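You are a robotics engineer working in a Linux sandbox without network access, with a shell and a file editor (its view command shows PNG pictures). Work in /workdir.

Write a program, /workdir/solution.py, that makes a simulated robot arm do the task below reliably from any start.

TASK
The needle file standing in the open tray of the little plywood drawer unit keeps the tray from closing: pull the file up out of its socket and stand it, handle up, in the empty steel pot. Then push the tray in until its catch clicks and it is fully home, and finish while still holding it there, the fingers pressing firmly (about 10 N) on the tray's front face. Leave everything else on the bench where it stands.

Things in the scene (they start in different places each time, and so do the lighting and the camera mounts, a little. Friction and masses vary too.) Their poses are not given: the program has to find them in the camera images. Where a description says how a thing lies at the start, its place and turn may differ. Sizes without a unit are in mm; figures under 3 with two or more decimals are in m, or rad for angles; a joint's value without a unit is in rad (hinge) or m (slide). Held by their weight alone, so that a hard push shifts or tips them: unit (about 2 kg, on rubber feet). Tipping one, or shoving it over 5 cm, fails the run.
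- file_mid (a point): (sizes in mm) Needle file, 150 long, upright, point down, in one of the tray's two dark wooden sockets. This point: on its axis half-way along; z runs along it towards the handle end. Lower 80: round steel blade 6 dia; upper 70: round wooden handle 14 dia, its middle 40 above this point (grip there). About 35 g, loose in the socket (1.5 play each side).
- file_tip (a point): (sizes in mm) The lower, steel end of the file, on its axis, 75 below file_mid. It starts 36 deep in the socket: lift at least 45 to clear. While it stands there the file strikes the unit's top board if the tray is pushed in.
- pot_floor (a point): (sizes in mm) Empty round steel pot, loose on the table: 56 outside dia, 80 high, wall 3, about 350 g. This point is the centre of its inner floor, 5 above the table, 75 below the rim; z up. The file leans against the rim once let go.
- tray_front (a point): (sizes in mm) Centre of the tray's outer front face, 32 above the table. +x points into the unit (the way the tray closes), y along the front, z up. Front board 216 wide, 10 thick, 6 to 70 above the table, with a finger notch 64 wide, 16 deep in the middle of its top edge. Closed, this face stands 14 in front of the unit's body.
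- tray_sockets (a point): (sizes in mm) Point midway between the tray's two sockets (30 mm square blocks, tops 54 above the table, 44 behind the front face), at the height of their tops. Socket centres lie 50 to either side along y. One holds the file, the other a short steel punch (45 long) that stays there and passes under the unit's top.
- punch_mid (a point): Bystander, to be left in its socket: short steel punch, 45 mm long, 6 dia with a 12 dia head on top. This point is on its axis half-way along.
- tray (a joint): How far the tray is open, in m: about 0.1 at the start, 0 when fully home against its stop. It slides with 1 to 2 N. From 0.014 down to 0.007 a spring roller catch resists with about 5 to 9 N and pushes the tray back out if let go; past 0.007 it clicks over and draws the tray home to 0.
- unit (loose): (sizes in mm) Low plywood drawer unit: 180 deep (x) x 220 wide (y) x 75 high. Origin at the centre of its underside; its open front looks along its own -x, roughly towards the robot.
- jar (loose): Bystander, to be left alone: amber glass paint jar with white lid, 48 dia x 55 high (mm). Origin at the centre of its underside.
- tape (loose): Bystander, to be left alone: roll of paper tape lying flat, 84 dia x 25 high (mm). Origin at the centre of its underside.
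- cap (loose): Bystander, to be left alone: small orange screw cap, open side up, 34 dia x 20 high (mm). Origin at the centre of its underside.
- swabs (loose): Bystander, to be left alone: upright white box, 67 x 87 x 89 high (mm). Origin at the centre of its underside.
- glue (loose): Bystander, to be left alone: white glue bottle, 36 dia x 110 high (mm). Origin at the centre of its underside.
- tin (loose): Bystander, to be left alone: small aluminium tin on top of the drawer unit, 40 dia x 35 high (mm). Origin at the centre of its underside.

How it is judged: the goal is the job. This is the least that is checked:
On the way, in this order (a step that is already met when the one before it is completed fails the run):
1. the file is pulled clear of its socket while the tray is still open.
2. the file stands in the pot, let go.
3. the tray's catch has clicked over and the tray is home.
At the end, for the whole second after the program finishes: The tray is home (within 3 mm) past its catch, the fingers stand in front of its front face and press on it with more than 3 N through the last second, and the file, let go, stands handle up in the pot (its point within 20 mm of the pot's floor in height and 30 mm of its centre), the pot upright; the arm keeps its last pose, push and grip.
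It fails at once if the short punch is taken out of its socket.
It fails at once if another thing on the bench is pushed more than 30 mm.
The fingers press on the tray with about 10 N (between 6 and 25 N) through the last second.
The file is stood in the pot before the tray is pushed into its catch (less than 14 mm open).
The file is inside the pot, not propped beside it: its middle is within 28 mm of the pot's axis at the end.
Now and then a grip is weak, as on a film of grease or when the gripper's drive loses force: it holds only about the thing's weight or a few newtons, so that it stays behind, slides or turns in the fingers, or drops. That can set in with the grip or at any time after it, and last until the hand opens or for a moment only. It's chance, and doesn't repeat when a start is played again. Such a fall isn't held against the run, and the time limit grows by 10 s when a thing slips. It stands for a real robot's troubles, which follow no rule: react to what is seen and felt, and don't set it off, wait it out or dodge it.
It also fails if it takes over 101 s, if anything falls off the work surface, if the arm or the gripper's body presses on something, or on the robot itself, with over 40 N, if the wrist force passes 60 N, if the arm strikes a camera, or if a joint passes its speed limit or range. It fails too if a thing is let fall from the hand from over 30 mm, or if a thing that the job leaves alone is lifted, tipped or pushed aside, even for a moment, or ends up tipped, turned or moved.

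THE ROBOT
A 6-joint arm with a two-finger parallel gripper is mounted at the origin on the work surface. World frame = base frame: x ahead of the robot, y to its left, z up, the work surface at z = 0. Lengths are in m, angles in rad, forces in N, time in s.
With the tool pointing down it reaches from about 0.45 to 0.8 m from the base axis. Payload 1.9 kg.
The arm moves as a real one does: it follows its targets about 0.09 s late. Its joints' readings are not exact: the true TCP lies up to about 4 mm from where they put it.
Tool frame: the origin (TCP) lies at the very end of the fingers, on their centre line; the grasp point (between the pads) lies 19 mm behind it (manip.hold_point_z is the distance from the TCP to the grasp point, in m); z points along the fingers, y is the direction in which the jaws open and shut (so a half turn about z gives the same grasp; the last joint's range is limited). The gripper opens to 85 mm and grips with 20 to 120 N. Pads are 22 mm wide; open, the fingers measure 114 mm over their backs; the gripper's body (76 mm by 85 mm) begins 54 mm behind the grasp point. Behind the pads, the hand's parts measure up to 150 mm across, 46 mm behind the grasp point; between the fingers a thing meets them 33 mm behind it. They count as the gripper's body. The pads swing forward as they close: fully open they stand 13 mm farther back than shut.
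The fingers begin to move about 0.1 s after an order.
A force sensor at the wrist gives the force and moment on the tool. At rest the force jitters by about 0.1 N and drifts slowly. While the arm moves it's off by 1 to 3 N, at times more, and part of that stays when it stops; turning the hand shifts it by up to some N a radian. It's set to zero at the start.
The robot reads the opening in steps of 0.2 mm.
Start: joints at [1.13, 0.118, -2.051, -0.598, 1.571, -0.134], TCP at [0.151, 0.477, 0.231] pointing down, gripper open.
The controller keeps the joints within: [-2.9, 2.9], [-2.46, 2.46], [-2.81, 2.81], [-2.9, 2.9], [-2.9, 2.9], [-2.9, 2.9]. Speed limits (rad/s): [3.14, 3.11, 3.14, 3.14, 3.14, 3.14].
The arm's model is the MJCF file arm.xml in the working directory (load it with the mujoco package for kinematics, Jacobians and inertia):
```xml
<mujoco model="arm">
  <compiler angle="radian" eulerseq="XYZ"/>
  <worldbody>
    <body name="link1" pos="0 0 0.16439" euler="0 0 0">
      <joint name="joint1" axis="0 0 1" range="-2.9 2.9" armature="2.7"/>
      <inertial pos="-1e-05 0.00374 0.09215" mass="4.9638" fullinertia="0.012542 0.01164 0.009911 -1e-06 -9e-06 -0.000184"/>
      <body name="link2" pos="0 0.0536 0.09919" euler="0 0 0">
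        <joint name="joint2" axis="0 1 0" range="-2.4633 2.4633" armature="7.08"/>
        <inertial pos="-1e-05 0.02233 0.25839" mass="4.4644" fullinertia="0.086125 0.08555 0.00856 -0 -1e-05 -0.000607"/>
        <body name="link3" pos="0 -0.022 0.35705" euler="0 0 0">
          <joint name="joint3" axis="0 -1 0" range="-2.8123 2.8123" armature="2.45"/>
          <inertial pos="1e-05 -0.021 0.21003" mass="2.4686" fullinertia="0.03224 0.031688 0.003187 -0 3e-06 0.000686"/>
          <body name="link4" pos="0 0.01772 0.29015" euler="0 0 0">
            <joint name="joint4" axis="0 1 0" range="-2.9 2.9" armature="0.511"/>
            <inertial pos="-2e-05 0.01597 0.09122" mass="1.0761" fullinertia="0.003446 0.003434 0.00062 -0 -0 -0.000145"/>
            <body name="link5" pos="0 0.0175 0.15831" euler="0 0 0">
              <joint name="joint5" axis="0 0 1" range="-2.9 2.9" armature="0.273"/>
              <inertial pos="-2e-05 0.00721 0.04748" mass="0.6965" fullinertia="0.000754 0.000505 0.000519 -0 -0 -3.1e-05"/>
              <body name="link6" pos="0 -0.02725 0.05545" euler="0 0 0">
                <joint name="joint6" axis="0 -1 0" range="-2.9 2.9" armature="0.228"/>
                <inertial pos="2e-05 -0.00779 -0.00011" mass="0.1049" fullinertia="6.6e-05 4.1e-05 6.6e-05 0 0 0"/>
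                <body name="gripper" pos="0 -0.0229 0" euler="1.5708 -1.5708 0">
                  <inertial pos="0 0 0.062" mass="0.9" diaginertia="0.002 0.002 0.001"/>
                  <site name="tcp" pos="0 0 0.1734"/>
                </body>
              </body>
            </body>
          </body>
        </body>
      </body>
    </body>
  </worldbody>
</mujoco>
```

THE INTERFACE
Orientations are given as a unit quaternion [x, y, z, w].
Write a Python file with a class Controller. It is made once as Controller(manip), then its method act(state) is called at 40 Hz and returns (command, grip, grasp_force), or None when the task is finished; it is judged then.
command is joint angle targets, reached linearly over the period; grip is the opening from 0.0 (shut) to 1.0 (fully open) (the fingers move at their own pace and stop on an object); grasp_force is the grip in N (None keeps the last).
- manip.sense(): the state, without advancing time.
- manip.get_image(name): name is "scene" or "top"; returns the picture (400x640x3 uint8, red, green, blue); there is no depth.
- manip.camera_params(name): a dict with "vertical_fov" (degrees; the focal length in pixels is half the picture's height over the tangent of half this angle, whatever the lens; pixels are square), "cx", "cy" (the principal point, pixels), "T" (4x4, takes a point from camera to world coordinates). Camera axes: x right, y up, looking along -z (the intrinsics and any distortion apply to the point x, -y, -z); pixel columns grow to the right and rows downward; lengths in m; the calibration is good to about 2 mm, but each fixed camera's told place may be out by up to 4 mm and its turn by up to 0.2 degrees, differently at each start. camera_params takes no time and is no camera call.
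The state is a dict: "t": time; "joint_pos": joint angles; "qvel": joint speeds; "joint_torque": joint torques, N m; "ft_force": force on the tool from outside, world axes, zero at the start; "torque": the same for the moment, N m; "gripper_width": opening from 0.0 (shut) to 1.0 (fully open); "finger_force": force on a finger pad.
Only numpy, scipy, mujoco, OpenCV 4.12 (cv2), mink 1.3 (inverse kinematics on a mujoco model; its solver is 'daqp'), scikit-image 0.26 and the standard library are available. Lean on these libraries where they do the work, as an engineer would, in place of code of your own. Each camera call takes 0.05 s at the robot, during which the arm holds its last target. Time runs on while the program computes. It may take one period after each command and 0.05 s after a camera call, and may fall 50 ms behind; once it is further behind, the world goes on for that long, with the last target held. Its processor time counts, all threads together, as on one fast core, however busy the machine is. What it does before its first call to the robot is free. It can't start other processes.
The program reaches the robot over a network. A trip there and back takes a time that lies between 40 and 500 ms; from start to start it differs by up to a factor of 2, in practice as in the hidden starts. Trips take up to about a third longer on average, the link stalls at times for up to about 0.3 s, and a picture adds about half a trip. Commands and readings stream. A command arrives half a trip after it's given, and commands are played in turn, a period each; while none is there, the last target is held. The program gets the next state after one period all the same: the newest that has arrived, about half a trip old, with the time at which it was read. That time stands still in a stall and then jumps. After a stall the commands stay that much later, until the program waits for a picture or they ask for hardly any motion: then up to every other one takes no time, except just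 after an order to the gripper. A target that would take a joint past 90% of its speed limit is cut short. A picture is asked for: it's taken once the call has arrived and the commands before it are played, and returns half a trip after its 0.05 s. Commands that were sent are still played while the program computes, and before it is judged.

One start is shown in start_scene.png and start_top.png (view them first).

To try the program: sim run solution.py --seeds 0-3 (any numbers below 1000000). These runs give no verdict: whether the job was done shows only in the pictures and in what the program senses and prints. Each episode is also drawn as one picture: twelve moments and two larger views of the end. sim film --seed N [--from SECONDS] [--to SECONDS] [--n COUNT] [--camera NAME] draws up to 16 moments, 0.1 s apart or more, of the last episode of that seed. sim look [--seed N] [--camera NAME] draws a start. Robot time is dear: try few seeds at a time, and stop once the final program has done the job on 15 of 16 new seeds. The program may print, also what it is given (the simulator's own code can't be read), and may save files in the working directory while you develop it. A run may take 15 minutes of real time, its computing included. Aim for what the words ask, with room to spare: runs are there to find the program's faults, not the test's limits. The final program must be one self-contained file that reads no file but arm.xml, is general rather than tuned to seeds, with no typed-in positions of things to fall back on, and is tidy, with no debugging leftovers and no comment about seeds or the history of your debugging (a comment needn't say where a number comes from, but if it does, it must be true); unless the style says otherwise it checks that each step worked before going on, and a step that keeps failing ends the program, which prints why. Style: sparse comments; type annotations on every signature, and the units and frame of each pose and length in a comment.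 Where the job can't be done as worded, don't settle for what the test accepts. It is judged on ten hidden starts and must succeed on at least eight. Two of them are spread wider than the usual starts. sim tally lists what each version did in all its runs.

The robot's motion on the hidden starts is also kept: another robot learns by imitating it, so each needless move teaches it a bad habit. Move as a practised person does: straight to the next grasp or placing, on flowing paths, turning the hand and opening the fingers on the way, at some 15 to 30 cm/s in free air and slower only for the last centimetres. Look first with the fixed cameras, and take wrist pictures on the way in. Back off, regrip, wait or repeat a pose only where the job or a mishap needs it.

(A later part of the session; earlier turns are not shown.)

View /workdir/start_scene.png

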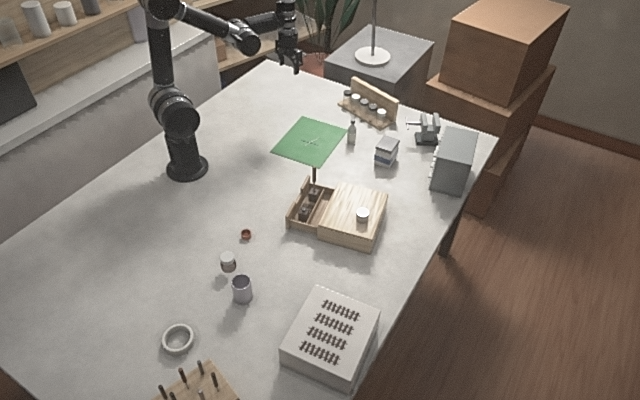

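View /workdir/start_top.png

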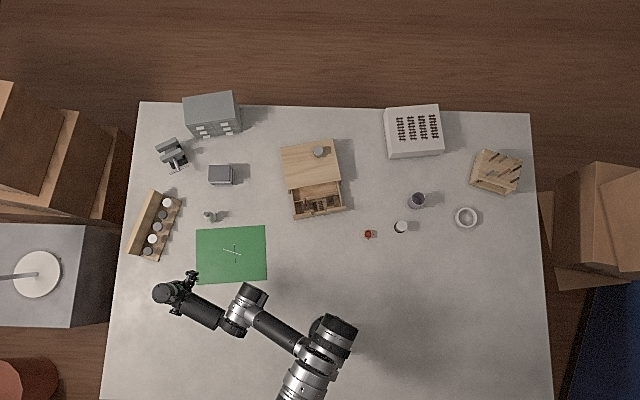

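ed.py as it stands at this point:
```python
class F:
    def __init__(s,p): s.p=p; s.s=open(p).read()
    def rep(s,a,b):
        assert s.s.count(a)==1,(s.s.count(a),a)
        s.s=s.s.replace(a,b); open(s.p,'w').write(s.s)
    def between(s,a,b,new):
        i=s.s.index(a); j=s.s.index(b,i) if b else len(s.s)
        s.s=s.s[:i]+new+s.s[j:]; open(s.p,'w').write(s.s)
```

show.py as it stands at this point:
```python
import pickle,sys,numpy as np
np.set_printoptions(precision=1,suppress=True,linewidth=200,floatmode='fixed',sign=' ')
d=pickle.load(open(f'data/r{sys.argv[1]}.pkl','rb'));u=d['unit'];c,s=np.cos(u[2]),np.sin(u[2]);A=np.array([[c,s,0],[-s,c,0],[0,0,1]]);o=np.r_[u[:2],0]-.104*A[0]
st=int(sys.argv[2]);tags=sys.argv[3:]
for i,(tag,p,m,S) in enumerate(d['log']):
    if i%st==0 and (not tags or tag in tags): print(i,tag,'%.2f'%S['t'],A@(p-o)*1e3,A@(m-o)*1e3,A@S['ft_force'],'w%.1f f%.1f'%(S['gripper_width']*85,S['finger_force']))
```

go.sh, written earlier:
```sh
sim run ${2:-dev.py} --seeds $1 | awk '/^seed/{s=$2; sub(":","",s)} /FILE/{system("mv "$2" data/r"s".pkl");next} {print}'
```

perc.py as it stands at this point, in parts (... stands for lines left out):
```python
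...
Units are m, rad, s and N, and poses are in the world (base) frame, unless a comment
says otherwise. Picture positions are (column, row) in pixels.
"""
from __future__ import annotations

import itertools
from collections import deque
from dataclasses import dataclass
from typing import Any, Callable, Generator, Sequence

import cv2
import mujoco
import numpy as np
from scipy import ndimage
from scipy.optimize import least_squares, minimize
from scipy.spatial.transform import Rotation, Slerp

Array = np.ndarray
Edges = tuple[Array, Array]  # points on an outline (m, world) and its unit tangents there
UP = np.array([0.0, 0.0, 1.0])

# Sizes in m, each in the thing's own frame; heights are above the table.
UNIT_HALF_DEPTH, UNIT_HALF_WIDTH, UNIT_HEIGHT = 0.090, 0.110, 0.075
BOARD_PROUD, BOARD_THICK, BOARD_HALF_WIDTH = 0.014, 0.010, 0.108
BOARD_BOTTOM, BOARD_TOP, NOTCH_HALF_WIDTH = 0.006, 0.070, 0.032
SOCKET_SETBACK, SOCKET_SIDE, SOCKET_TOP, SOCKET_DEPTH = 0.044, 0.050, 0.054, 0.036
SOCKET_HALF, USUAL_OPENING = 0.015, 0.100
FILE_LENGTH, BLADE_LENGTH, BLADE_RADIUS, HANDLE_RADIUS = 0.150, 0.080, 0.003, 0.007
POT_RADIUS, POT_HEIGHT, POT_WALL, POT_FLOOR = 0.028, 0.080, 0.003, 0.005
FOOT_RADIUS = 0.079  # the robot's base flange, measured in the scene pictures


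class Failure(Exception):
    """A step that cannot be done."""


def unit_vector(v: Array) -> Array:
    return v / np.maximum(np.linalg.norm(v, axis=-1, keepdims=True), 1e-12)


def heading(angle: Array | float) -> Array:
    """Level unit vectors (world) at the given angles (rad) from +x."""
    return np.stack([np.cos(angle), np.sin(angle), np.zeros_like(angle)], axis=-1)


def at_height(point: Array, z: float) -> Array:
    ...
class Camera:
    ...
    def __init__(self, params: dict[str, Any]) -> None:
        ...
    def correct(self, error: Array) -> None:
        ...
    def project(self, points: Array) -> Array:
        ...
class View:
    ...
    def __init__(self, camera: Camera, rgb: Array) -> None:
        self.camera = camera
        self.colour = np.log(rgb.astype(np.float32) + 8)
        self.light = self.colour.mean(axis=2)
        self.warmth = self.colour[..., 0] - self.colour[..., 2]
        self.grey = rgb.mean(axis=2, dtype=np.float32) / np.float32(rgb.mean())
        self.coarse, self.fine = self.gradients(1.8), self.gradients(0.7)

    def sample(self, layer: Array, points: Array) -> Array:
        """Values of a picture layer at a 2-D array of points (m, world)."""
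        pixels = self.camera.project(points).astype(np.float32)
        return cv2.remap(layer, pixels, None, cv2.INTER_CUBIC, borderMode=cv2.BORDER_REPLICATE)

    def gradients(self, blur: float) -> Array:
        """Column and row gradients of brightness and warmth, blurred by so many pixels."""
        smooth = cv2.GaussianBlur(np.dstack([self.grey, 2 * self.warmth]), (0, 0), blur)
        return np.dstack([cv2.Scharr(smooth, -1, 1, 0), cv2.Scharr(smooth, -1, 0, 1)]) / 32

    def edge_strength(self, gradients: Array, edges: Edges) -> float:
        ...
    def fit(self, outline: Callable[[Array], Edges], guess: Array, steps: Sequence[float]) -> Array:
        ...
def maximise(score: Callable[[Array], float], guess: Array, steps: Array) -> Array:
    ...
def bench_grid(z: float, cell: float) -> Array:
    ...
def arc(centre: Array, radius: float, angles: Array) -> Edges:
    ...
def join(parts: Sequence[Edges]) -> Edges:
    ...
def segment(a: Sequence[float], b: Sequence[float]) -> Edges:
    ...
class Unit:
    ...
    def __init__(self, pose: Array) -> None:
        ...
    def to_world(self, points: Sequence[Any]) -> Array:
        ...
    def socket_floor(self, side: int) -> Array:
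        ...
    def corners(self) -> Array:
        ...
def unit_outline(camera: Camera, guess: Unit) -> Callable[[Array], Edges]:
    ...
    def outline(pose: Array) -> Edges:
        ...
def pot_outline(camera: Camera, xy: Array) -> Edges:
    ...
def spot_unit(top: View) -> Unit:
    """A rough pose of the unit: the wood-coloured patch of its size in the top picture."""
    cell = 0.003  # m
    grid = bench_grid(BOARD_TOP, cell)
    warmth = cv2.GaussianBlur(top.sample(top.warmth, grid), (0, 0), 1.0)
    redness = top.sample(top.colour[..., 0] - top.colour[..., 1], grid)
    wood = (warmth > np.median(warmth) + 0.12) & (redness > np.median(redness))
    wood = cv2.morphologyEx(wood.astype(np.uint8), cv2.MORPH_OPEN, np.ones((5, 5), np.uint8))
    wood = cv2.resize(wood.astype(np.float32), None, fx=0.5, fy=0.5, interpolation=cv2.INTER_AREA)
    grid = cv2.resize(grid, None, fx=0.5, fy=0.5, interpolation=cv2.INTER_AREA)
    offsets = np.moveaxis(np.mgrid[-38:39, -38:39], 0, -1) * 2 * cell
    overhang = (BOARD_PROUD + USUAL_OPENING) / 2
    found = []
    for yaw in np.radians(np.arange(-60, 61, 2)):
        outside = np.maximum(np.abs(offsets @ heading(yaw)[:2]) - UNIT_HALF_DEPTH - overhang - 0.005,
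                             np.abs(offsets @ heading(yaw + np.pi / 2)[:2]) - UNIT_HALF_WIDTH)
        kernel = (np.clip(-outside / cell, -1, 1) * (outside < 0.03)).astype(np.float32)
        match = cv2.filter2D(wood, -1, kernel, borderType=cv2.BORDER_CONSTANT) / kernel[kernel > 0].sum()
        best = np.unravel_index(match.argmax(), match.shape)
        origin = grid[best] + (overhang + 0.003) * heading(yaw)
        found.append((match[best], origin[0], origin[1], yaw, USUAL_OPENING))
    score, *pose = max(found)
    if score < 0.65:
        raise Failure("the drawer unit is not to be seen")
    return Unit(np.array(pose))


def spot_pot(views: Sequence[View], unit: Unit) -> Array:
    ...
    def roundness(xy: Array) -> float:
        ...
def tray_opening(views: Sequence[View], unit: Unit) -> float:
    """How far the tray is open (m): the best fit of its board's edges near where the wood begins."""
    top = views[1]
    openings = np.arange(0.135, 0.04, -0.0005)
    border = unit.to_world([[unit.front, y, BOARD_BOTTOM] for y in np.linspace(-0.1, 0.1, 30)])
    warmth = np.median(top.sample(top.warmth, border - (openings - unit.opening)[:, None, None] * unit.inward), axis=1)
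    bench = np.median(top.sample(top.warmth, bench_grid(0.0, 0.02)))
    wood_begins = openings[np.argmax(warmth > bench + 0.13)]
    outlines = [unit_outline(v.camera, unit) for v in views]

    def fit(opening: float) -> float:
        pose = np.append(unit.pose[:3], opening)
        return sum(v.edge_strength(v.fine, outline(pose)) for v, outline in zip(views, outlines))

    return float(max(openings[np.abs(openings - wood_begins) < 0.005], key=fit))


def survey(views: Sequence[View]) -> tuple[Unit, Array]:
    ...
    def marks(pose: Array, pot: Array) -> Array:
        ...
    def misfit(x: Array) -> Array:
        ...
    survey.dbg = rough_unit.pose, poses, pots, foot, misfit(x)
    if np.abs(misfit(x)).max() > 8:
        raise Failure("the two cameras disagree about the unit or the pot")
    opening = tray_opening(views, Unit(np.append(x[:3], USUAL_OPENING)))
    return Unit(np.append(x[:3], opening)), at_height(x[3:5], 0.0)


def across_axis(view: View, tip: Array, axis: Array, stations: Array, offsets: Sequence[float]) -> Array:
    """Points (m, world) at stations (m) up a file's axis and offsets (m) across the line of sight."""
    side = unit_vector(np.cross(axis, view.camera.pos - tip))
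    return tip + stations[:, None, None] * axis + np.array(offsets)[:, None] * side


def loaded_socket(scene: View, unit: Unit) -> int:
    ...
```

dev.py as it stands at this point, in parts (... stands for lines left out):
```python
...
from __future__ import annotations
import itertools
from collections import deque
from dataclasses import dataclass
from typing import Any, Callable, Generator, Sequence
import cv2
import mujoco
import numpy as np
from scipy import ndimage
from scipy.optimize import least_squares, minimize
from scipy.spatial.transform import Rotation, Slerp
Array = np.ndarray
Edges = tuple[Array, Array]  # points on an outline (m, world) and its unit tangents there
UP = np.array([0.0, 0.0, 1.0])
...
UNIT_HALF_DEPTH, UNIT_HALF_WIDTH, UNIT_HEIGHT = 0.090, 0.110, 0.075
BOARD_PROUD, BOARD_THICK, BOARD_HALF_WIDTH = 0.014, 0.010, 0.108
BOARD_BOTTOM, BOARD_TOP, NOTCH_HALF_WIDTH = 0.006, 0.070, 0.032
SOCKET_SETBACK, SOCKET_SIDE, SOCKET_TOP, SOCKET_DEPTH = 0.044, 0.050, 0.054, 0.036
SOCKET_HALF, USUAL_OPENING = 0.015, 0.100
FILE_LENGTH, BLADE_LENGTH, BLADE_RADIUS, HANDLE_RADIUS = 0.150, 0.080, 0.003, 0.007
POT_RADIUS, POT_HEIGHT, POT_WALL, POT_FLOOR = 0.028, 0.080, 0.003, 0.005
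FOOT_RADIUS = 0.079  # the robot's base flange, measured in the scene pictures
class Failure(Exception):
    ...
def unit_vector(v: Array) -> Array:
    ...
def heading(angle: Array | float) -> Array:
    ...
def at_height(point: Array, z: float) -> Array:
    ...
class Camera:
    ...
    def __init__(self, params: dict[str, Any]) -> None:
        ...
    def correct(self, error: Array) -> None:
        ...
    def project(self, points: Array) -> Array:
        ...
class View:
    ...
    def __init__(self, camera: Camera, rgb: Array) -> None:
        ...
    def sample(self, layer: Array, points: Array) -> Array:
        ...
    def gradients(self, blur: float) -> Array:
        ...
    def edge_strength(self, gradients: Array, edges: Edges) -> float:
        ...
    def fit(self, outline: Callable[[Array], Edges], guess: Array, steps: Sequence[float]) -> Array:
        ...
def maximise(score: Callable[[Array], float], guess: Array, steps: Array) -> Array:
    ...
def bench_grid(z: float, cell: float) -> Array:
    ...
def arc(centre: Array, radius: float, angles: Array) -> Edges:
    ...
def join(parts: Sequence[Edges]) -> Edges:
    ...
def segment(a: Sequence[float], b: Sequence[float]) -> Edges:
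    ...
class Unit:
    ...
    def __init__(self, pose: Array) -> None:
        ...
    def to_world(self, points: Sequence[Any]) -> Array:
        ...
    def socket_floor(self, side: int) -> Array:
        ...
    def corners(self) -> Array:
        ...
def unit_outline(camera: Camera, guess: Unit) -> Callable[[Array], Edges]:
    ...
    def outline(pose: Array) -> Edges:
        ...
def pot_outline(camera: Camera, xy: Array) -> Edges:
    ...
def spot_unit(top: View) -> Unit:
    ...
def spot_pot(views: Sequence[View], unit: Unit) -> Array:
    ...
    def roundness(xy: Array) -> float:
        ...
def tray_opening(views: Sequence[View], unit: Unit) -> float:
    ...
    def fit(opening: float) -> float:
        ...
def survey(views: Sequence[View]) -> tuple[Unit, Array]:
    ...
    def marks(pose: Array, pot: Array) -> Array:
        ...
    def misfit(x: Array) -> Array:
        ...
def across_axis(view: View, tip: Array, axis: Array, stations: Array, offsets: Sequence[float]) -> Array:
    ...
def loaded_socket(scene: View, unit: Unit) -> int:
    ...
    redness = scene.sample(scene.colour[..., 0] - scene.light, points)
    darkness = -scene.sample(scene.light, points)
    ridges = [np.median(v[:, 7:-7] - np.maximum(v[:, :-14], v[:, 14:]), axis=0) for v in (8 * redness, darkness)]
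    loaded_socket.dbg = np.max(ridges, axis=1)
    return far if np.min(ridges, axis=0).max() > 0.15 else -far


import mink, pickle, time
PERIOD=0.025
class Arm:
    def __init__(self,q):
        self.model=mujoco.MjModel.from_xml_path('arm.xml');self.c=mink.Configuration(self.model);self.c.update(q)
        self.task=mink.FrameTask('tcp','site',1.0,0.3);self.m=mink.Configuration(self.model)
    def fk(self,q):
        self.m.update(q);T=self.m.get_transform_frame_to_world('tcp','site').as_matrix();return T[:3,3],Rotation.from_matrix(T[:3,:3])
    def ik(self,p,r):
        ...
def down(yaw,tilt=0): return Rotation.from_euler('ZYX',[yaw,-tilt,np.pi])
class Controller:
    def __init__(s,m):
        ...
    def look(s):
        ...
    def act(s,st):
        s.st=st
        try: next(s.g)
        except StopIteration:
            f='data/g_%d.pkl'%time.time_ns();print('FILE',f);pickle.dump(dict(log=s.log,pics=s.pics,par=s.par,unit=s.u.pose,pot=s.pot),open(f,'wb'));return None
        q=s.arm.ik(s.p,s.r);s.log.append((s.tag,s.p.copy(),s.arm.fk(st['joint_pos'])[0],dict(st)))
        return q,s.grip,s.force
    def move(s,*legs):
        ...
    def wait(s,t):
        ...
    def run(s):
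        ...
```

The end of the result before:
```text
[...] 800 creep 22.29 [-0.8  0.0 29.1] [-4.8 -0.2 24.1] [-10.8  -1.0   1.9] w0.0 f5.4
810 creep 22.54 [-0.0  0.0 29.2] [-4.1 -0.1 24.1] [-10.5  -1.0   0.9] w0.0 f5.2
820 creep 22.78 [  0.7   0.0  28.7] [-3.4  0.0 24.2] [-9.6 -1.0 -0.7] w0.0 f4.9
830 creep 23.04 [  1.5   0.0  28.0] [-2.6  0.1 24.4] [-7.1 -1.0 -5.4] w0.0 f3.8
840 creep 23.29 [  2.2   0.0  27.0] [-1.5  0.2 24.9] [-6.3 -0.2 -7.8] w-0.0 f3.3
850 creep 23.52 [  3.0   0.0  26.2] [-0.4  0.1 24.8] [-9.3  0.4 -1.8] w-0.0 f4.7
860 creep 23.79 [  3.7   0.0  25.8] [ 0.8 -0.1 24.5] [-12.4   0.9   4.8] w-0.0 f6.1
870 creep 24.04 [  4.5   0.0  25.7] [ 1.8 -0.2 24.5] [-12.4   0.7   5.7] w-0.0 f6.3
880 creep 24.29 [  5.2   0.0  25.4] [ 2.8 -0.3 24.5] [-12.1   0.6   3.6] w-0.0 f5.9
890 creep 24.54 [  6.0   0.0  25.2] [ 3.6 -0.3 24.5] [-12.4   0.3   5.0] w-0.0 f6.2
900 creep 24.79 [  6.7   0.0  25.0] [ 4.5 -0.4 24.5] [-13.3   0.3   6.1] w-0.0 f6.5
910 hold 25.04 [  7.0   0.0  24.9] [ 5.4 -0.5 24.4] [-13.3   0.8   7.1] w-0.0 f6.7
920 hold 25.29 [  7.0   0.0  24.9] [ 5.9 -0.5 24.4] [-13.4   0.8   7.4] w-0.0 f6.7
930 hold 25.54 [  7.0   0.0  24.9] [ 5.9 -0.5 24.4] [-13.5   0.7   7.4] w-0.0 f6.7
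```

```bash
cd /workdir; cp perc.py solution.py; python - <<'E'
from ed import F
import re
f=F('solution.py')
f.s=re.sub(r"\n *\w+\.dbg.*","",f.s)
f.rep("import mujoco\n","import mink\nimport mujoco\n")
f.rep(", Slerp","")
f.rep("from dataclasses import dataclass\n","")
f.rep("Generator, Sequence","Generator, NamedTuple, Sequence")
f.rep("SOCKET_HALF, USUAL_OPENING = 0.015, 0.100\n","USUAL_OPENING, CATCH_TRAVEL = 0.100, 0.014\n")
f.rep("\nUP = np","Steps = Generator[None, None, Any]  # yields once per control period\n\nPERIOD = 0.025  # s\nCAMERAS = (\"scene\", \"top\")\nUP = np")
f.rep("scene pictures\n","""scene pictures
FULL_GAP, PAD_HALF_WIDTH = 0.085, 0.011

TRAVEL_SPEED, TURN_SPEED = 0.28, 1.2  # m/s, rad/s
TRAVEL_HEIGHT = 0.215  # m, TCP above the table: clears the standing file
CARRY_HEIGHT = 0.130  # m, file tip above the table: clears the pot even if the file slides
PICK_GAP, RELEASE_GAP = 0.042, 0.055  # m between the pads
GRIP_FORCE = 20.0  # N
PRESS_FORCE = 9.3  # N square to the tray's face; little more makes the unit slide
ATTEMPTS = 5
""")
f.rep("        self.grey =","        self.redness = self.colour[..., 0] - self.light\n        self.grey =")
f.rep("top.colour[..., 0] - top.colour[..., 1], grid","top.redness, grid")
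f.rep("    def gradients(",'''    def bench_level(self, layer: Array) -> float:
        return float(np.median(self.sample(layer, bench_grid(0.0, 0.02))))

    def gradients(''')
f.rep("""    bench = np.median(top.sample(top.warmth, bench_grid(0.0, 0.02)))
    wood_begins = openings[np.argmax(warmth > bench + 0.13)]""","""    wood_begins = openings[np.argmax(warmth > top.bench_level(top.warmth) + 0.13)]""")
f.rep("        self.coarse, self.fine = self.gradients(1.8), self.gradients(0.7)\n",'''
    @cached_property
    def coarse(self) -> Array:
        return self.gradients(1.8)

    @cached_property
    def fine(self) -> Array:
        return self.gradients(0.7)
''')
f.rep("from typing","from functools import cached_property\nfrom typing")
f.between("def across_axis","",'''class File(NamedTuple):
    """One pose of the file, or a stack of them."""

    tip: Array  # m, world
    axis: Array  # unit vector towards the handle, world

    def at(self, station: float) -> Array:
        """The point (m, world) on the axis, a station (m) from the tip."""
        return self.tip + station * self.axis

    def scan(self, view: View, layer: Array, stations: Sequence[float], offsets: Sequence[float]) -> Array:
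        """Layer values, indexed by pose, station (m from the tip) and offset (m across the line of sight)."""
        tip, axis = (np.atleast_2d(v)[:, None, None] for v in self)
        side = unit_vector(np.cross(axis, view.camera.pos - tip))
        points = tip + np.array(stations)[:, None, None] * axis + np.array(offsets)[:, None] * side
        return view.sample(layer, points.reshape(len(points), -1, 3)).reshape(points.shape[:3])


def loaded_socket(scene: View, unit: Unit) -> int:
    """The side (+1 or -1 along the unit's y) of the socket that holds the file.

    Only a handle in the socket farther from the camera stands out against the bench.
    """
    far = -int(np.sign((scene.camera.pos - unit.origin) @ unit.sideways))
    ridges = []
    for layer in (8 * scene.redness, -scene.light):
        v = File(unit.socket_floor(far), UP).scan(scene, layer, np.linspace(0.11, 0.145, 12),
                                                  np.linspace(-0.02, 0.02, 21))[0]
        ridges.append(np.median(v[:, 7:-7] - np.maximum(v[:, :-14], v[:, 14:]), axis=0))
    return far if np.min(ridges, axis=0).max() > 0.15 else -far


class Sighting:
    """What is new in a picture since the start, and so may be the file."""

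    HANDLE = np.linspace(BLADE_LENGTH + 0.003, FILE_LENGTH - 0.003, 12)  # stations, m from the tip
    BLADE = np.linspace(0.005, BLADE_LENGTH - 0.01, 10)

    def __init__(self, view: View, first: View, first_file: File) -> None:
        self.view = view
        ends = first.camera.project(np.array([first_file.at(BLADE_LENGTH), first_file.at(FILE_LENGTH)]))
        hole = cv2.line(np.zeros(view.light.shape, np.uint8), *np.rint(ends).astype(int).tolist(), 1, 6)
        backdrop = View(first.camera, cv2.inpaint(first.rgb, hole, 2, cv2.INPAINT_NS))
        difference = cv2.GaussianBlur(view.colour - backdrop.colour, (0, 0), 0.7)
        shade = cv2.medianBlur(np.clip(difference * 100 + 128.5, 0, 255).astype(np.uint8), 17)
        self.change = np.abs(difference - (shade.astype(np.float32) - 128) / 100).max(axis=2)
        brown = np.clip((view.redness - view.bench_level(view.redness) - 0.03) / 0.07, 0, 1)
        self.handle = brown * np.clip((self.change - 0.04) / 0.2, 0, 1)

    def blade_score(self, files: File) -> Array:
        v = files.scan(self.view, self.change, self.BLADE, (-0.009, 0.0, 0.009))
        return np.clip((v[..., 1] - (v[..., 0] + v[..., 2]) / 2) / 0.12, -1, 1).mean(axis=1)

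    def file_score(self, files: File) -> Array:
        """About 1 for each pose that shows a handle of the right size with a blade on it."""
        v = files.scan(self.view, self.handle, self.HANDLE, (-0.016, -0.003, 0.003, 0.016))
        bar = (v[..., 1:3].mean(axis=2) - v[..., ::3].mean(axis=2)).mean(axis=1)
        ends = files.scan(self.view, self.handle, (BLADE_LENGTH - 0.01, FILE_LENGTH + 0.01), (0.0,))
        return 0.8 * bar - 0.15 * ends.mean(axis=(1, 2)) + 0.3 * self.blade_score(files)

    def shows_in_pot(self, pot: Array) -> bool:
        """Whether a handle sticks out of the pot whose foot (m, world) is given."""
        ring = (POT_RADIUS - POT_WALL - BLADE_RADIUS) * heading(np.arange(24) * np.pi / 12)
        spots = np.vstack([ring, ring[::2] / 2, np.zeros(3)])
        low, high = np.array(list(itertools.product(spots + POT_FLOOR * UP, spots + POT_HEIGHT * UP))).swapaxes(0, 1)
        v = File(pot + low, unit_vector(high - low)).scan(self.view, self.handle, self.HANDLE, (0.0,))
        return bool(v.mean(axis=(1, 2)).max() > 0.55)

    def in_hand(self, expected: File, hand: Pose) -> File | None:
        """The file's pose if it has slid or turned between the pads, else None."""
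        jaw = hand.rot.apply([0.0, 1.0, 0.0])
        fingertips = (hand.pos - expected.tip) @ expected.axis  # stations, m from the tip
        pivot = min(fingertips + 0.019, FILE_LENGTH)
        slide, turn, shift = np.array(list(itertools.product(
            np.arange(-0.004, 0.041, 0.002), np.radians(np.arange(-40, 41, 2)), np.arange(-0.006, 0.007, 0.003)))).T
        axes = Rotation.from_rotvec(np.outer(turn, jaw)).apply(expected.axis)
        tips = expected.at(pivot) + np.outer(shift, np.cross(jaw, expected.axis)) - (pivot + slide)[:, None] * axes
        files = File(tips, axes)
        v = files.scan(self.view, self.handle, BLADE_LENGTH + np.arange(-0.022, 0.027, 0.004), (-0.004, 0.004))
        score = v[:, 6:].mean(axis=(1, 2)) - v[:, :4].mean(axis=(1, 2)) + 0.4 * self.blade_score(files)
        unmoved = (slide < 0.007) & (np.abs(turn) < 0.08)
        best = score.argmax()
        return File(tips[best], axes[best]) if score[best] > max(score[unmoved].max() + 0.12, 0.4) else None


def search_file(sightings: Sequence[Sighting], lost_at: Array) -> File:
    """The pose of a file that left the hand at the given point (m, world), from both views."""
    plane = bench_grid(0.0, 0.004)
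    heights = np.arange(HANDLE_RADIUS, 0.16, 0.005)
    layers = [cv2.GaussianBlur(s.handle, (0, 0), 1.5) for s in sightings]
    votes = np.array([np.prod([s.view.sample(layer, plane + z * UP) + 0.05 for s, layer in zip(sightings, layers)], 0)
                      for z in heights]) * (np.linalg.norm((plane - lost_at)[..., :2], axis=2) < 0.45)
    peaks = np.argwhere((votes == ndimage.maximum_filter(votes, 5)) & (votes > 0.03))
    peaks = peaks[np.argsort(-votes[tuple(peaks.T)])[:24]]
    bearing, rise, station = np.array(list(itertools.product(
        np.radians(np.arange(0, 360, 10)), np.radians(np.arange(-60, 91, 12)), (0.095, 0.115, 0.135)))).T
    axes = heading(bearing) * np.cos(rise)[:, None] + np.outer(np.sin(rise), UP)
    middle = (BLADE_LENGTH + FILE_LENGTH) / 2

    def score(files: File) -> Array:
        sunk = np.maximum(BLADE_RADIUS - files.tip[..., 2], HANDLE_RADIUS - files.at(FILE_LENGTH)[..., 2])
        return np.mean([s.file_score(files) for s in sightings], axis=0) - 20 * np.maximum(sunk, 0)

    def unpack(x: Array) -> File:
        return File(x[:3] - middle * unit_vector(x[3:]), unit_vector(x[3:]))

    found = []
    for level, row, column in peaks:
        files = File(plane[row, column] + heights[level] * UP - station[:, None] * axes, axes)
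        best = score(files).argmax()
        guess = np.append(files.at(middle)[best], axes[best])
        found.append(unpack(maximise(lambda x: score(unpack(x))[0], guess, np.repeat([0.004, 0.08], 3))))
    file = max(found, key=lambda f: score(f)[0], default=None)
    if file is None or score(file)[0] < 0.25:
        raise Failure("the file left the hand and is not to be seen")
    return file


class Pose(NamedTuple):
    pos: Array  # TCP, m, world
    rot: Rotation  # tool to world

    def moved(self, shift: Array) -> Pose:
        """The pose after a shift (m, world)."""
        return Pose(self.pos + shift, self.rot)

    def raised_to(self, z: float) -> Pose:
        """The pose at height z (m, world), unless it is higher already."""
        return self.moved(max(z - self.pos[2], 0.0) * UP)


Leg = tuple[Pose, float]  # a waypoint and the speed (m/s) on the way to it


def pointing_down(yaw: float, tilt: float = 0.0) -> Rotation:
    """The tool with its x along the yaw (rad, world) and its fingers swung that way by the tilt (rad)."""
    return Rotation.from_euler("ZYX", [yaw, -tilt, np.pi])


def blend(start: Pose, legs: Sequence[Leg]) -> list[Pose]:
    """One pose per period along the legs, with the corners and the changes of speed rounded."""
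    times, knots = [0.0], [np.append(start.pos, start.rot.as_quat())]
    for goal, speed in legs:
        quat = goal.rot.as_quat()
        times.append(times[-1] + max(np.linalg.norm(goal.pos - start.pos) / speed,
                                     (goal.rot * start.rot.inv()).magnitude() / TURN_SPEED, 1e-3))
        knots.append(np.append(goal.pos, quat if quat @ knots[-1][3:] > 0 else -quat))
        start = goal
    window = np.hanning(22)[1:-1]
    ticks = np.arange(2 - len(window), times[-1] / PERIOD + len(window)) * PERIOD
    rows = np.transpose([np.convolve(np.interp(ticks, times, column), window / window.sum(), "valid")
                         for column in np.transpose(knots)])
    return [Pose(row[:3], Rotation.from_quat(row[3:])) for row in rows]


class Arm:
    """The arm's kinematics; joint angles are in rad."""

    def __init__(self) -> None:
        self.config = mink.Configuration(mujoco.MjModel.from_xml_path("arm.xml"))
        self.task = mink.FrameTask("tcp", "site", position_cost=1.0, orientation_cost=0.3)
        self.limits = [mink.ConfigurationLimit(self.config.model, min_distance_from_limits=0.04)]

    def forward(self, joints: Array) -> Pose:
        self.config.update(joints)
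        site = self.config.data.site("tcp")
        return Pose(site.xpos.copy(), Rotation.from_matrix(site.xmat.reshape(3, 3)))

    def inverse(self, pose: Pose, joints: Array, iterations: int = 2) -> Array:
        self.config.update(joints)
        self.task.set_target(mink.SE3(np.append(np.roll(pose.rot.as_quat(), 1), pose.pos)))
        for _ in range(iterations):
            step = mink.solve_ik(self.config, [self.task], 1.0, "daqp", damping=1e-5, limits=self.limits)
            self.config.integrate_inplace(step, 1.0)
        return self.config.q

    def rehearse(self, joints: Array, goals: Sequence[Pose]) -> Array | None:
        """The joints after moving through the goals; None if that is out of reach or cramped."""
        for goal in goals:
            start = self.forward(joints)
            turn = (goal.rot * start.rot.inv()).as_rotvec()
            for share in np.linspace(0, 1, 4 + int(3 * np.linalg.norm(turn)))[1:]:
                pose = Pose(start.pos + share * (goal.pos - start.pos), Rotation.from_rotvec(share * turn) * start.rot)
                joints = self.inverse(pose, joints, 3)
                reached = self.forward(joints)
                wrist = self.config.data.body("link4").xpos  # m, world
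                if (np.linalg.norm(reached.pos - pose.pos) > 0.001 or (reached.rot * pose.rot.inv()).magnitude() > 0.01
                        or np.hypot(*wrist[:2]) < 0.15 or wrist[2] < 0.13
                        or np.sin(joints[4]) < 0.3 or abs(joints[2]) < 0.25):
                    return None
        return joints


def carried(file: File, before: Pose, after: Pose) -> File:
    """Where a held file goes when the hand moves between two poses."""
    turn = after.rot * before.rot.inv()
    return File(after.pos + turn.apply(file.tip - before.pos), turn.apply(file.axis))


def standing(file: File, hand: Pose, tip: Array, spin: float = 0.0) -> Pose:
    """The hand pose that stands a held file upright on the tip point (m, world), spun (rad) about the vertical."""
    turn = Rotation.from_rotvec(spin * UP) * Rotation.align_vectors(UP, file.axis)[0]
    return Pose(tip + turn.apply(hand.pos - file.tip), turn * hand.rot)


class Controller:
    def __init__(self, manip: Any) -> None:
        self.manip = manip
        self.arm = Arm()
        self.cameras = [Camera(manip.camera_params(name)) for name in CAMERAS]
        self.gap = FULL_GAP  # ordered opening, m
        self.forces: deque[Array] = deque(maxlen=8)  # latest wrist forces, N, world
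        self.joints: Array | None = None
        self.steps = self.run()

    def act(self, state: dict[str, Any]) -> tuple[Array, float, float] | None:
        self.state = state
        self.hand = self.arm.forward(np.asarray(state["joint_pos"]))
        self.forces.append(np.asarray(state["ft_force"]))
        if self.joints is None:
            self.joints, self.target = np.asarray(state["joint_pos"]), self.hand
        try:
            next(self.steps)
        except StopIteration:
            return None
        except Failure as reason:
            print(f"Stopped: {reason}.")
            return None
        self.joints = self.arm.inverse(self.target, self.joints)
        return self.joints, self.gap / FULL_GAP, GRIP_FORCE

    def run(self) -> Steps:
        self.first_views = [self.look(i) for i in range(len(CAMERAS))]
        self.unit, self.pot = survey(self.first_views)
        self.first_file = File(self.unit.socket_floor(loaded_socket(self.first_views[0], self.unit)), UP)
        yield from self.move_file()
        yield from self.close_tray()

    def look(self, camera: int) -> View:
        return View(self.cameras[camera], self.manip.get_image(CAMERAS[camera]))

    def sight(self, camera: int = 0) -> Sighting:
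        return Sighting(self.look(camera), self.first_views[camera], self.first_file)

    def empty_handed(self) -> bool:
        return self.state["gripper_width"] * FULL_GAP < BLADE_RADIUS

    def bump_guard(self, limit: float) -> Callable[[], bool]:
        """A test for the wrist force leaving its present level by more than the limit (N)."""
        level = np.mean(self.forces, axis=0)
        return lambda: all(np.linalg.norm(self.forces[i] - level) > limit for i in (-1, -2))

    def wait(self, seconds: float, until: Callable[[], bool] = lambda: False) -> Steps:
        """Hold still; returns whether the awaited thing happened in time."""
        for _ in range(round(seconds / PERIOD)):
            yield
            if until():
                return True
        return False

    def move(self, *legs: Leg, unless: Callable[[], bool] = lambda: False) -> Steps:
        """Follow the legs in one flowing move; returns False if it was cut short."""
        for pose in blend(self.target, legs):
            if unless():
                return False
            self.target = pose
            yield
        return True

    def move_file(self) -> Steps:
        """Bring the file into the pot, fetching it again after a slip; ends in front of the tray."""
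        file = self.first_file
        for _ in range(ATTEMPTS):
            grasp, over_pot = self.plan(file)
            if not (yield from self.pick(grasp, gently=file is not self.first_file)):
                print("The fingers missed the file.")
            elif not (yield from self.carry(file, grasp, over_pot)):
                print("The file slipped out of the fingers.")
                if file is self.first_file and self.hand.pos[2] < SOCKET_TOP + FILE_LENGTH:
                    continue  # its tip cannot have left the socket
            elif (yield from self.place(carried(file, grasp, over_pot), gently=file is not self.first_file)):
                yield from self.go_to_tray()
                if self.sight().shows_in_pot(self.pot):
                    return
            lost_at = self.hand.pos
            yield from self.stand_aside()
            sightings = [self.sight(i) for i in range(len(CAMERAS))]
            if all(s.shows_in_pot(self.pot) for s in sightings):
                yield from self.go_to_tray()
                return
            file = search_file(sightings, lost_at)
        raise Failure(f"the file is not in the pot after {ATTEMPTS} attempts")

    def grasps(self, file: File) -> list[Pose]:
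        """Grasps on the handle, the handiest first."""
        reach = self.manip.hold_point_z
        rise = np.arcsin(np.clip(file.axis[2], -1, 1))
        if rise > np.radians(78):
            # Just above the handle's middle, so that its end stays clear of the palm.
            return [Pose(file.at(FILE_LENGTH - 0.023) - reach * UP, pointing_down(self.unit.pose[2]))]
        grasps = []
        for tilt in np.radians([35, 25, 45, 15, 0] if rise < np.radians(20) else [10, 25, 0]):
            rot = pointing_down(np.arctan2(-file.axis[1], -file.axis[0]), tilt)
            pos = file.at(FILE_LENGTH - 0.032) + 0.008 * rot.apply(UP)
            pair = sorted((rot, rot * Rotation.from_rotvec(np.pi * UP)),
                          key=lambda r: (r * self.target.rot.inv()).magnitude())
            grasps += [Pose(pos, r).raised_to(PAD_HALF_WIDTH * np.sin(tilt) + 0.001) for r in pair]
        return grasps

    def plan(self, file: File) -> tuple[Pose, Pose]:
        """A grasp and the pose that then holds the file upright over the pot, both within easy reach."""
        for grasp in self.grasps(file):
            above = grasp.raised_to(TRAVEL_HEIGHT)
            joints = self.arm.rehearse(self.joints, [above, grasp, above])
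            if joints is None:
                continue
            options = [standing(file, grasp, self.pot + CARRY_HEIGHT * UP, spin) for spin in np.arange(18) * np.pi / 9]
            for over_pot in sorted(options, key=lambda pose: (pose.rot * grasp.rot.inv()).magnitude()):
                if self.arm.rehearse(joints, [over_pot, over_pot.moved(-CARRY_HEIGHT * UP)]) is not None:
                    return grasp, over_pot
        raise Failure("the arm cannot take the file from where it is to the pot")

    def pick(self, grasp: Pose, gently: bool) -> Steps:
        """Reach for the handle and grip it; returns whether it is between the pads."""
        self.gap = PICK_GAP
        near = grasp.moved(0.02 * UP)
        legs = [(grasp.raised_to(TRAVEL_HEIGHT), TRAVEL_SPEED), (near, 0.16)]
        if gently:
            yield from self.move(*legs)
            if not (yield from self.move((grasp, 0.012), unless=self.bump_guard(4.0))):
                yield from self.move((self.hand.moved(0.001 * UP), 0.1))
        elif not (yield from self.move(*legs, (grasp, 0.09), unless=self.bump_guard(10.0))):
            return False

        def firm() -> bool:
            return self.state["finger_force"] > 0.6 * GRIP_FORCE and self.state["gripper_width"] * FULL_GAP < 0.02

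        self.gap = 0.0
        if not (yield from self.wait(1.3, lambda: firm() or self.empty_handed())):
            print("The grip feels weak: gripping again.")
            self.gap = PICK_GAP
            yield from self.wait(0.5)
            self.gap = 0.0
            yield from self.wait(1.3, firm)
        return not self.empty_handed()

    def carry(self, file: File, grasp: Pose, over_pot: Pose) -> Steps:
        """Pull the file straight up and swing it over the pot; returns whether it is still held."""
        clear = grasp.moved(0.045 * UP)
        high = clear.raised_to(grasp.pos[2] + CARRY_HEIGHT - file.tip[2]).raised_to(TRAVEL_HEIGHT)
        return (yield from self.move((clear, 0.12), (high, 0.2), (over_pot, TRAVEL_SPEED), unless=self.empty_handed))

    def place(self, file: File, gently: bool) -> Steps:
        """Check how the file hangs, lower it to the pot's floor and let go; False if it fell first."""
        for _ in range(3):
            slipped = self.sight().in_hand(file, self.target)
            yield
            if self.empty_handed():
                return False
            if slipped is not None:
                print("The file has shifted in the fingers: allowing for it.")
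                over_pot = standing(slipped, self.target, self.pot + (POT_HEIGHT + 0.025) * UP)
                file, gently = carried(slipped, self.target, over_pot), True
                yield from self.move((over_pot, 0.1))
            over_pot = self.target
            down = over_pot.moved((POT_FLOOR - file.tip[2]) * UP)
            if gently:
                legs = [(down.moved(0.015 * UP), 0.035), (down.moved(-0.006 * UP), 0.01)]
            else:
                legs = [(down.moved(0.015 * UP), 0.16), (down.moved(0.001 * UP), 0.06)]
            if not (yield from self.move(*legs, unless=self.bump_guard(4.0 if gently else 6.0))):
                if self.hand.pos[2] - down.pos[2] > 0.045:
                    yield from self.move((over_pot, 0.2))
                    continue
                yield from self.move((self.target.raised_to(self.hand.pos[2]), 0.2))
            self.gap = RELEASE_GAP
            yield from self.wait(0.2)
            return True
        raise Failure("the file keeps striking the pot's rim")

    def withdrawal(self) -> list[Leg]:
        """Legs that take the fingers back along their length and up to travelling height."""
        if self.target.pos[2] > TRAVEL_HEIGHT - 0.01:
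            return []
        back = self.target.moved(-0.04 * self.target.rot.apply(UP))
        return [(back, 0.16), (back.raised_to(TRAVEL_HEIGHT), 0.22)]

    def stand_aside(self) -> Steps:
        """Swing the arm out of the cameras' way, to the side of the unit away from the pot."""
        side = np.sign(np.cross(self.pot, self.unit.origin)[2])
        bearing = np.arctan2(*self.unit.origin[1::-1]) + 0.55 * side
        self.gap = PICK_GAP
        aside = Pose(0.48 * heading(bearing) + TRAVEL_HEIGHT * UP, pointing_down(self.unit.pose[2]))
        yield from self.move(*self.withdrawal(), (aside, TRAVEL_SPEED))

    def pushing(self, opening: float, z: float) -> Pose:
        """Shut fingers touching the tray's face at height z (m, world) when it has this opening (m)."""
        face = self.unit.to_world([-UNIT_HALF_DEPTH - BOARD_PROUD - opening, 0.0, z])
        # The fingertips lead, as far as the wrist has room in front of the arm's base.
        tilt = np.interp(np.hypot(*face[:2]), [0.42, 0.52], [0.0, 0.17])
        return Pose(face - PAD_HALF_WIDTH * self.unit.inward, pointing_down(self.unit.pose[2], tilt))

    def go_to_tray(self) -> Steps:
        ready = self.pushing(self.unit.opening + 0.025, 0.036)
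        legs = [*self.withdrawal(), (ready.raised_to(0.17), TRAVEL_SPEED), (ready, 0.2)]
        bumped = self.bump_guard(12.0)
        for self.target in blend(self.target, legs):
            if np.hypot(*(self.target.pos - self.pot)[:2]) > 0.12:
                self.gap = 0.0
            if bumped():
                raise Failure("the hand met something on its way to the tray")
            yield

    def close_tray(self) -> Steps:
        """Push the tray through its catch and press it home.

        The fingers also slide down the face a little: their drag keeps the unit on its feet.
        """
        feel = TrayFeel(self.unit.inward, self.pushing(0.0, 0.0).pos, self.forces)

        def jammed() -> bool:
            return feel.update(self.state, self.hand) > 25.0

        if not (yield from self.move((self.pushing(self.unit.opening - 0.005, 0.036), 0.07),
                                     (self.pushing(0.024, 0.034), 0.14),
                                     (self.pushing(0.005, 0.027), 0.03), unless=jammed)):
            yield from self.move((self.hand, 0.2))
            raise Failure("the tray is jammed")
        for _ in range(round(15.0 / PERIOD)):
            stalled = self.state["t"] == feel.time
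            feel.update(self.state, self.hand)
            if feel.home():
                print(f"Done: the file is in the pot and the tray is held home with {feel.force:.1f} N.")
                return
            if feel.depth(self.hand) > 0.016:
                break
            if not stalled:
                self.target = self.target.moved(feel.speed(self.target) * PERIOD * (self.unit.inward - 0.35 * UP))
            yield
        raise Failure("the tray does not come firmly home" if feel.clicked else "the tray's catch did not click")


class TrayFeel:
    """Follows the catch and the stop by feel. Depths are m along the push, from the TCP's expected end point."""

    def __init__(self, inward: Array, end: Array, free_forces: Sequence[Array]) -> None:
        self.inward, self.end = inward, end
        self.free = deque(free_forces, maxlen=8)  # wrist readings without contact, N, world
        self.recent = deque([0.0], maxlen=8)  # pushing forces, N
        self.time = -1.0
        self.catch = -np.inf  # depth at which the catch begins to resist
        self.seated: float | None = None  # depth at which the stop took up the push
        self.caught = self.clicked = self.sliding = False

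    @property
    def force(self) -> float:
        return float(np.mean(self.recent))

    def depth(self, pose: Pose) -> float:
        return float((pose.pos - self.end) @ self.inward)

    def update(self, state: dict[str, Any], hand: Pose) -> float:
        """Take in a reading; returns the pushing force (N)."""
        if state["t"] == self.time:
            return self.recent[-1]
        self.time = state["t"]
        depth = self.depth(hand)
        force = float((np.mean(self.free, axis=0) - state["ft_force"]) @ self.inward)
        self.recent.append(force)
        if state["finger_force"] < 0.05 and force < 3.0:
            self.free.append(state["ft_force"])
        if not self.caught:
            self.caught = force > 4.0 and state["finger_force"] > 1.5 and depth > -CATCH_TRAVEL - 0.008
            self.catch = self.catch if self.caught else depth
        elif not self.clicked:
            self.clicked = force < 2.5 and depth > self.catch + CATCH_TRAVEL / 2
        elif force > 6.5:
            self.seated = depth if self.seated is None else self.seated
            self.sliding = depth > self.seated + 0.0007
        return force

    def speed(self, target: Pose) -> float:
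        """How fast (m/s) to push on: briskly to just short of the stop, then by the force."""
        if not self.caught:
            return 0.008
        remaining = self.catch + CATCH_TRAVEL - self.depth(target)
        trim = 0.00011 * (PRESS_FORCE - self.recent[-1])
        return min(6 * remaining + 0.001, 0.015) if remaining > 0 and self.seated is None else trim

    def home(self) -> bool:
        steady = np.ptp(self.recent) < 1.2
        return self.clicked and steady and (abs(self.force - PRESS_FORCE) < 0.5 or self.sliding and 7 < self.force < 12)
''')
f.rep("        self.camera = camera\n","        self.camera, self.rgb = camera, rgb\n")
E
cat > hook.py <<'E'


import pickle, time
_C=Controller
class Controller(_C):
    def __init__(s,m):
        super().__init__(m);s.log=[];s.pics=[];s.n=0;s.dropped=False
    def look(s,c):
        v=super().look(c);s.pics.append((c,v.rgb,s.state['t'],s.target.pos,s.target.rot.as_quat()));return v
    def plan(s,f):
        if f is not s.first_file: print('t %.1f file'%s.state['t'],f.tip.round(3),f.axis.round(2))
        return super().plan(f)
    def act(s,st):
        r=super().act(st)
        g=s.steps;tag=[]
        while g is not None and g.gi_frame: tag.append(g.gi_code.co_name);g=g.gi_yieldfrom
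        tag=[t for t in tag if t not in('move','wait')][-1] if tag else 'end'
        s.log.append((tag,s.target.pos,s.hand.pos,dict(st)))
        if r is None:
            f='data/g_%d.pkl'%time.time_ns();print('FILE',f)
            pickle.dump(dict(log=s.log,pics=s.pics,par=[s.manip.camera_params(n) for n in CAMERAS],unit=s.unit.pose,pot=s.pot),open(f,'wb'))
        elif 'sabotage' in globals(): r=sabotage(s,tag,r)
        return r
E
cat solution.py hook.py > dev.py; sh go.sh 4-7; sim tally | tail -2; python show.py 4 4 close_tray
```

```text
seed 4: ran (18.97 s, 0.33 s of it while the program computed)
  peaks (forces smoothed over 0.04 s; joint_speed as a share of its limit): {'wrist_N': 12.75, 'joint_speed': 0.28}
  printed:
    Done: the file is in the pot and the tray is held home with 9.0 N.
seed 5: ran (19.34 s, 0.39 s of it while the program computed)
  peaks (forces smoothed over 0.04 s; joint_speed as a share of its limit): {'wrist_N': 12.4, 'joint_speed': 0.26}
  printed:
    Done: the file is in the pot and the tray is held home with 9.1 N.
seed 6: ran (19.53 s, 0.39 s of it while the program computed)
  peaks (forces smoothed over 0.04 s; joint_speed as a share of its limit): {'wrist_N': 10.97, 'joint_speed': 0.3}
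  printed:
    Done: the file is in the pot and the tray is held home with 8.8 N.
seed 7: ran (19.52 s, 0.46 s of it while the program computed)
  peaks (forces smoothed over 0.04 s; joint_speed as a share of its limit): {'wrist_N': 12.61, 'joint_speed': 0.27}
  printed:
    Done: the file is in the pot and the tray is held home with 8.9 N.
seed 4 drawn, picture: /workdir/pics/film_32_4.png
seed 5 drawn, picture: /workdir/pics/film_32_5.png
seed 6 drawn, picture: /workdir/pics/film_32_6.png
seed 7 drawn, picture: /workdir/pics/film_32_7.png
4 run
version 5, dev.py: 4 runs, on seeds 4-7; peak wrist force 13 N, highest fall 0 mm, largest shift of a thing to be left alone 0 mm
The program as it stands hasn't run.
448 close_tray 13.33 [-135.4    0.0   36.0] [-135.4   -0.6   36.6] [ 0.1  1.2  0.3] w0.0 f0.0
452 close_tray 13.43 [-134.5    0.0   36.0] [-135.3   -0.2   36.8] [ 0.2  1.4  0.0] w0.0 f0.0
456 close_tray 13.53 [-131.3    0.0   36.0] [-135.2   -0.0   36.8] [ 0.2  1.0  0.1] w0.0 f0.0
460 close_tray 13.62 [-125.7    0.0   36.0] [-135.4    0.0   36.5] [ 0.2  1.3 -0.0] w0.0 f0.0
464 close_tray 13.73 [-118.9    0.0   36.0] [-135.3    0.1   36.3] [ 0.2  1.2 -0.0] w0.0 f0.0
468 close_tray 13.83 [-111.3    0.0   36.0] [-133.8    0.3   36.6] [ 0.3  1.0  0.0] w0.0 f0.0
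472 close_tray 13.93 [-101.8    0.0   35.8] [-130.1    1.0   37.3] [-0.0  0.8  0.1] w0.0 f0.0
476 close_tray 14.03 [-89.9   0.0  35.5] [-125.0    1.9   36.7] [-0.1  0.9  0.2] w0.0 f0.0
480 close_tray 14.13 [-76.3   0.0  35.2] [-118.2    2.3   36.5] [ 0.3  1.8  0.1] w0.0 f0.0
484 close_tray 14.22 [-62.3   0.0  34.8] [-111.2    1.7   36.2] [-0.1  1.1 -0.0] w0.0 f0.0
488 close_tray 14.33 [-49.2   0.0  34.3] [-101.0    1.1   35.7] [-2.5  1.5  1.2] w-0.0 f1.0
492 close_tray 14.43 [-38.9   0.0  33.7] [-88.7   1.0  35.5] [-1.6  1.3  2.3] w-0.0 f1.0
496 close_tray 14.53 [-32.7   0.0  32.9] [-76.1   0.9  35.4] [-1.7  1.2  2.9] w-0.0 f1.0
500 close_tray 14.62 [-29.2   0.0  31.9] [-62.0   0.7  35.2] [-2.1  2.3  2.6] w-0.0 f1.0
504 close_tray 14.73 [-26.4   0.0  30.8] [-47.7   0.5  34.8] [-1.4  1.6  1.2] w-0.0 f0.9
508 close_tray 14.83 [-23.6   0.0  29.8] [-37.7   0.4  34.3] [-1.0  1.1  1.5] w0.0 f0.7
512 close_tray 14.93 [-20.8   0.0  28.8] [-31.9   0.1  33.2] [-0.8  0.7  1.0] w0.0 f0.6
516 close_tray 15.03 [-18.3   0.0  27.9] [-28.9   0.0  31.8] [-1.0  0.7  1.0] w0.0 f0.7
520 close_tray 15.13 [-16.7  -0.0  27.3] [-26.4  -0.0  30.6] [-0.7  1.0  0.8] w0.0 f0.7
524 close_tray 15.23 [-16.1   0.0  27.0] [-23.7  -0.1  29.7] [-1.0  0.8  1.1] w0.0 f0.7
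528 close_tray 15.31 [-16.0   0.0  27.0] [-21.5  -0.1  29.0] [-0.8  1.0  1.0] w0.0 f0.7
532 close_tray 15.43 [-14.9   0.0  26.6] [-18.3   0.1  28.2] [-6.7  0.5  7.0] w0.0 f3.4
536 close_tray 15.53 [-13.4   0.0  26.1] [-16.6   0.1  27.6] [-4.8  0.6  5.0] w0.0 f2.6
540 close_tray 15.63 [-11.9   0.0  25.6] [-16.0   0.1  27.2] [-4.4  0.6  4.6] w0.0 f2.3
544 close_tray 15.73 [-10.4   0.0  25.0] [-15.8   0.1  27.1] [-4.5  0.7  4.8] w0.0 f2.3
548 close_tray 15.83 [-9.0  0.0 24.5] [-14.7   0.1  26.6] [-4.1  1.0  3.8] w0.0 f1.8
552 close_tray 15.93 [-8.2  0.0 24.3] [-13.3   0.0  26.1] [-2.1  0.9  2.5] w0.0 f1.3
556 close_tray 16.01 [-7.9  0.0 24.1] [-12.0  -0.1  25.5] [-1.4  0.9  1.2] w0.0 f0.8
560 close_tray 16.13 [-7.6  0.0 24.1] [-10.2  -0.2  24.8] [-0.2  0.8 -0.1] w0.0 f0.1
564 close_tray 16.21 [-7.5  0.0 24.0] [-9.1 -0.3 24.4] [-0.6  0.9 -0.2] w0.0 f0.0
568 close_tray 16.32 [-7.4  0.0 24.0] [-8.1 -0.2 24.1] [-0.1  0.4 -0.3] w0.0 f0.0
572 close_tray 16.43 [-7.3  0.0 23.9] [-7.8 -0.2 24.1] [-0.2  0.5  0.1] w0.0 f0.0
576 close_tray 16.53 [-7.2  0.0 23.9] [-7.6 -0.1 24.0] [ 0.1  0.7 -0.0] w0.0 f0.0
580 close_tray 16.62 [-7.1  0.0 23.9] [-7.5 -0.0 24.0] [-0.1  0.7  0.1] w0.0 f0.2
584 close_tray 16.73 [-7.0  0.0 23.8] [-7.4  0.0 24.0] [-1.0  0.5  0.7] w0.0 f0.6
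588 close_tray 16.83 [-6.9  0.0 23.8] [-7.4  0.0 23.9] [-2.7  0.2  2.0] w0.0 f1.4
592 close_tray 16.93 [-6.8  0.0 23.8] [-7.3  0.0 23.9] [-4.3 -0.1  3.1] w-0.0 f2.2
596 close_tray 17.02 [-6.8  0.0 23.8] [-7.2  0.0 23.8] [-6.0 -0.3  4.2] w-0.0 f3.0
600 close_tray 17.13 [-6.7  0.0 23.8] [-7.2  0.0 23.8] [-7.5 -0.7  5.4] w-0.0 f3.7
604 close_tray 17.23 [-6.7  0.0 23.8] [-7.1  0.0 23.8] [-8.6 -0.9  6.2] w-0.0 f4.3
608 close_tray 17.33 [-6.7  0.0 23.8] [-7.1  0.0 23.8] [-9.4 -0.9  6.7] w-0.0 f4.6
```

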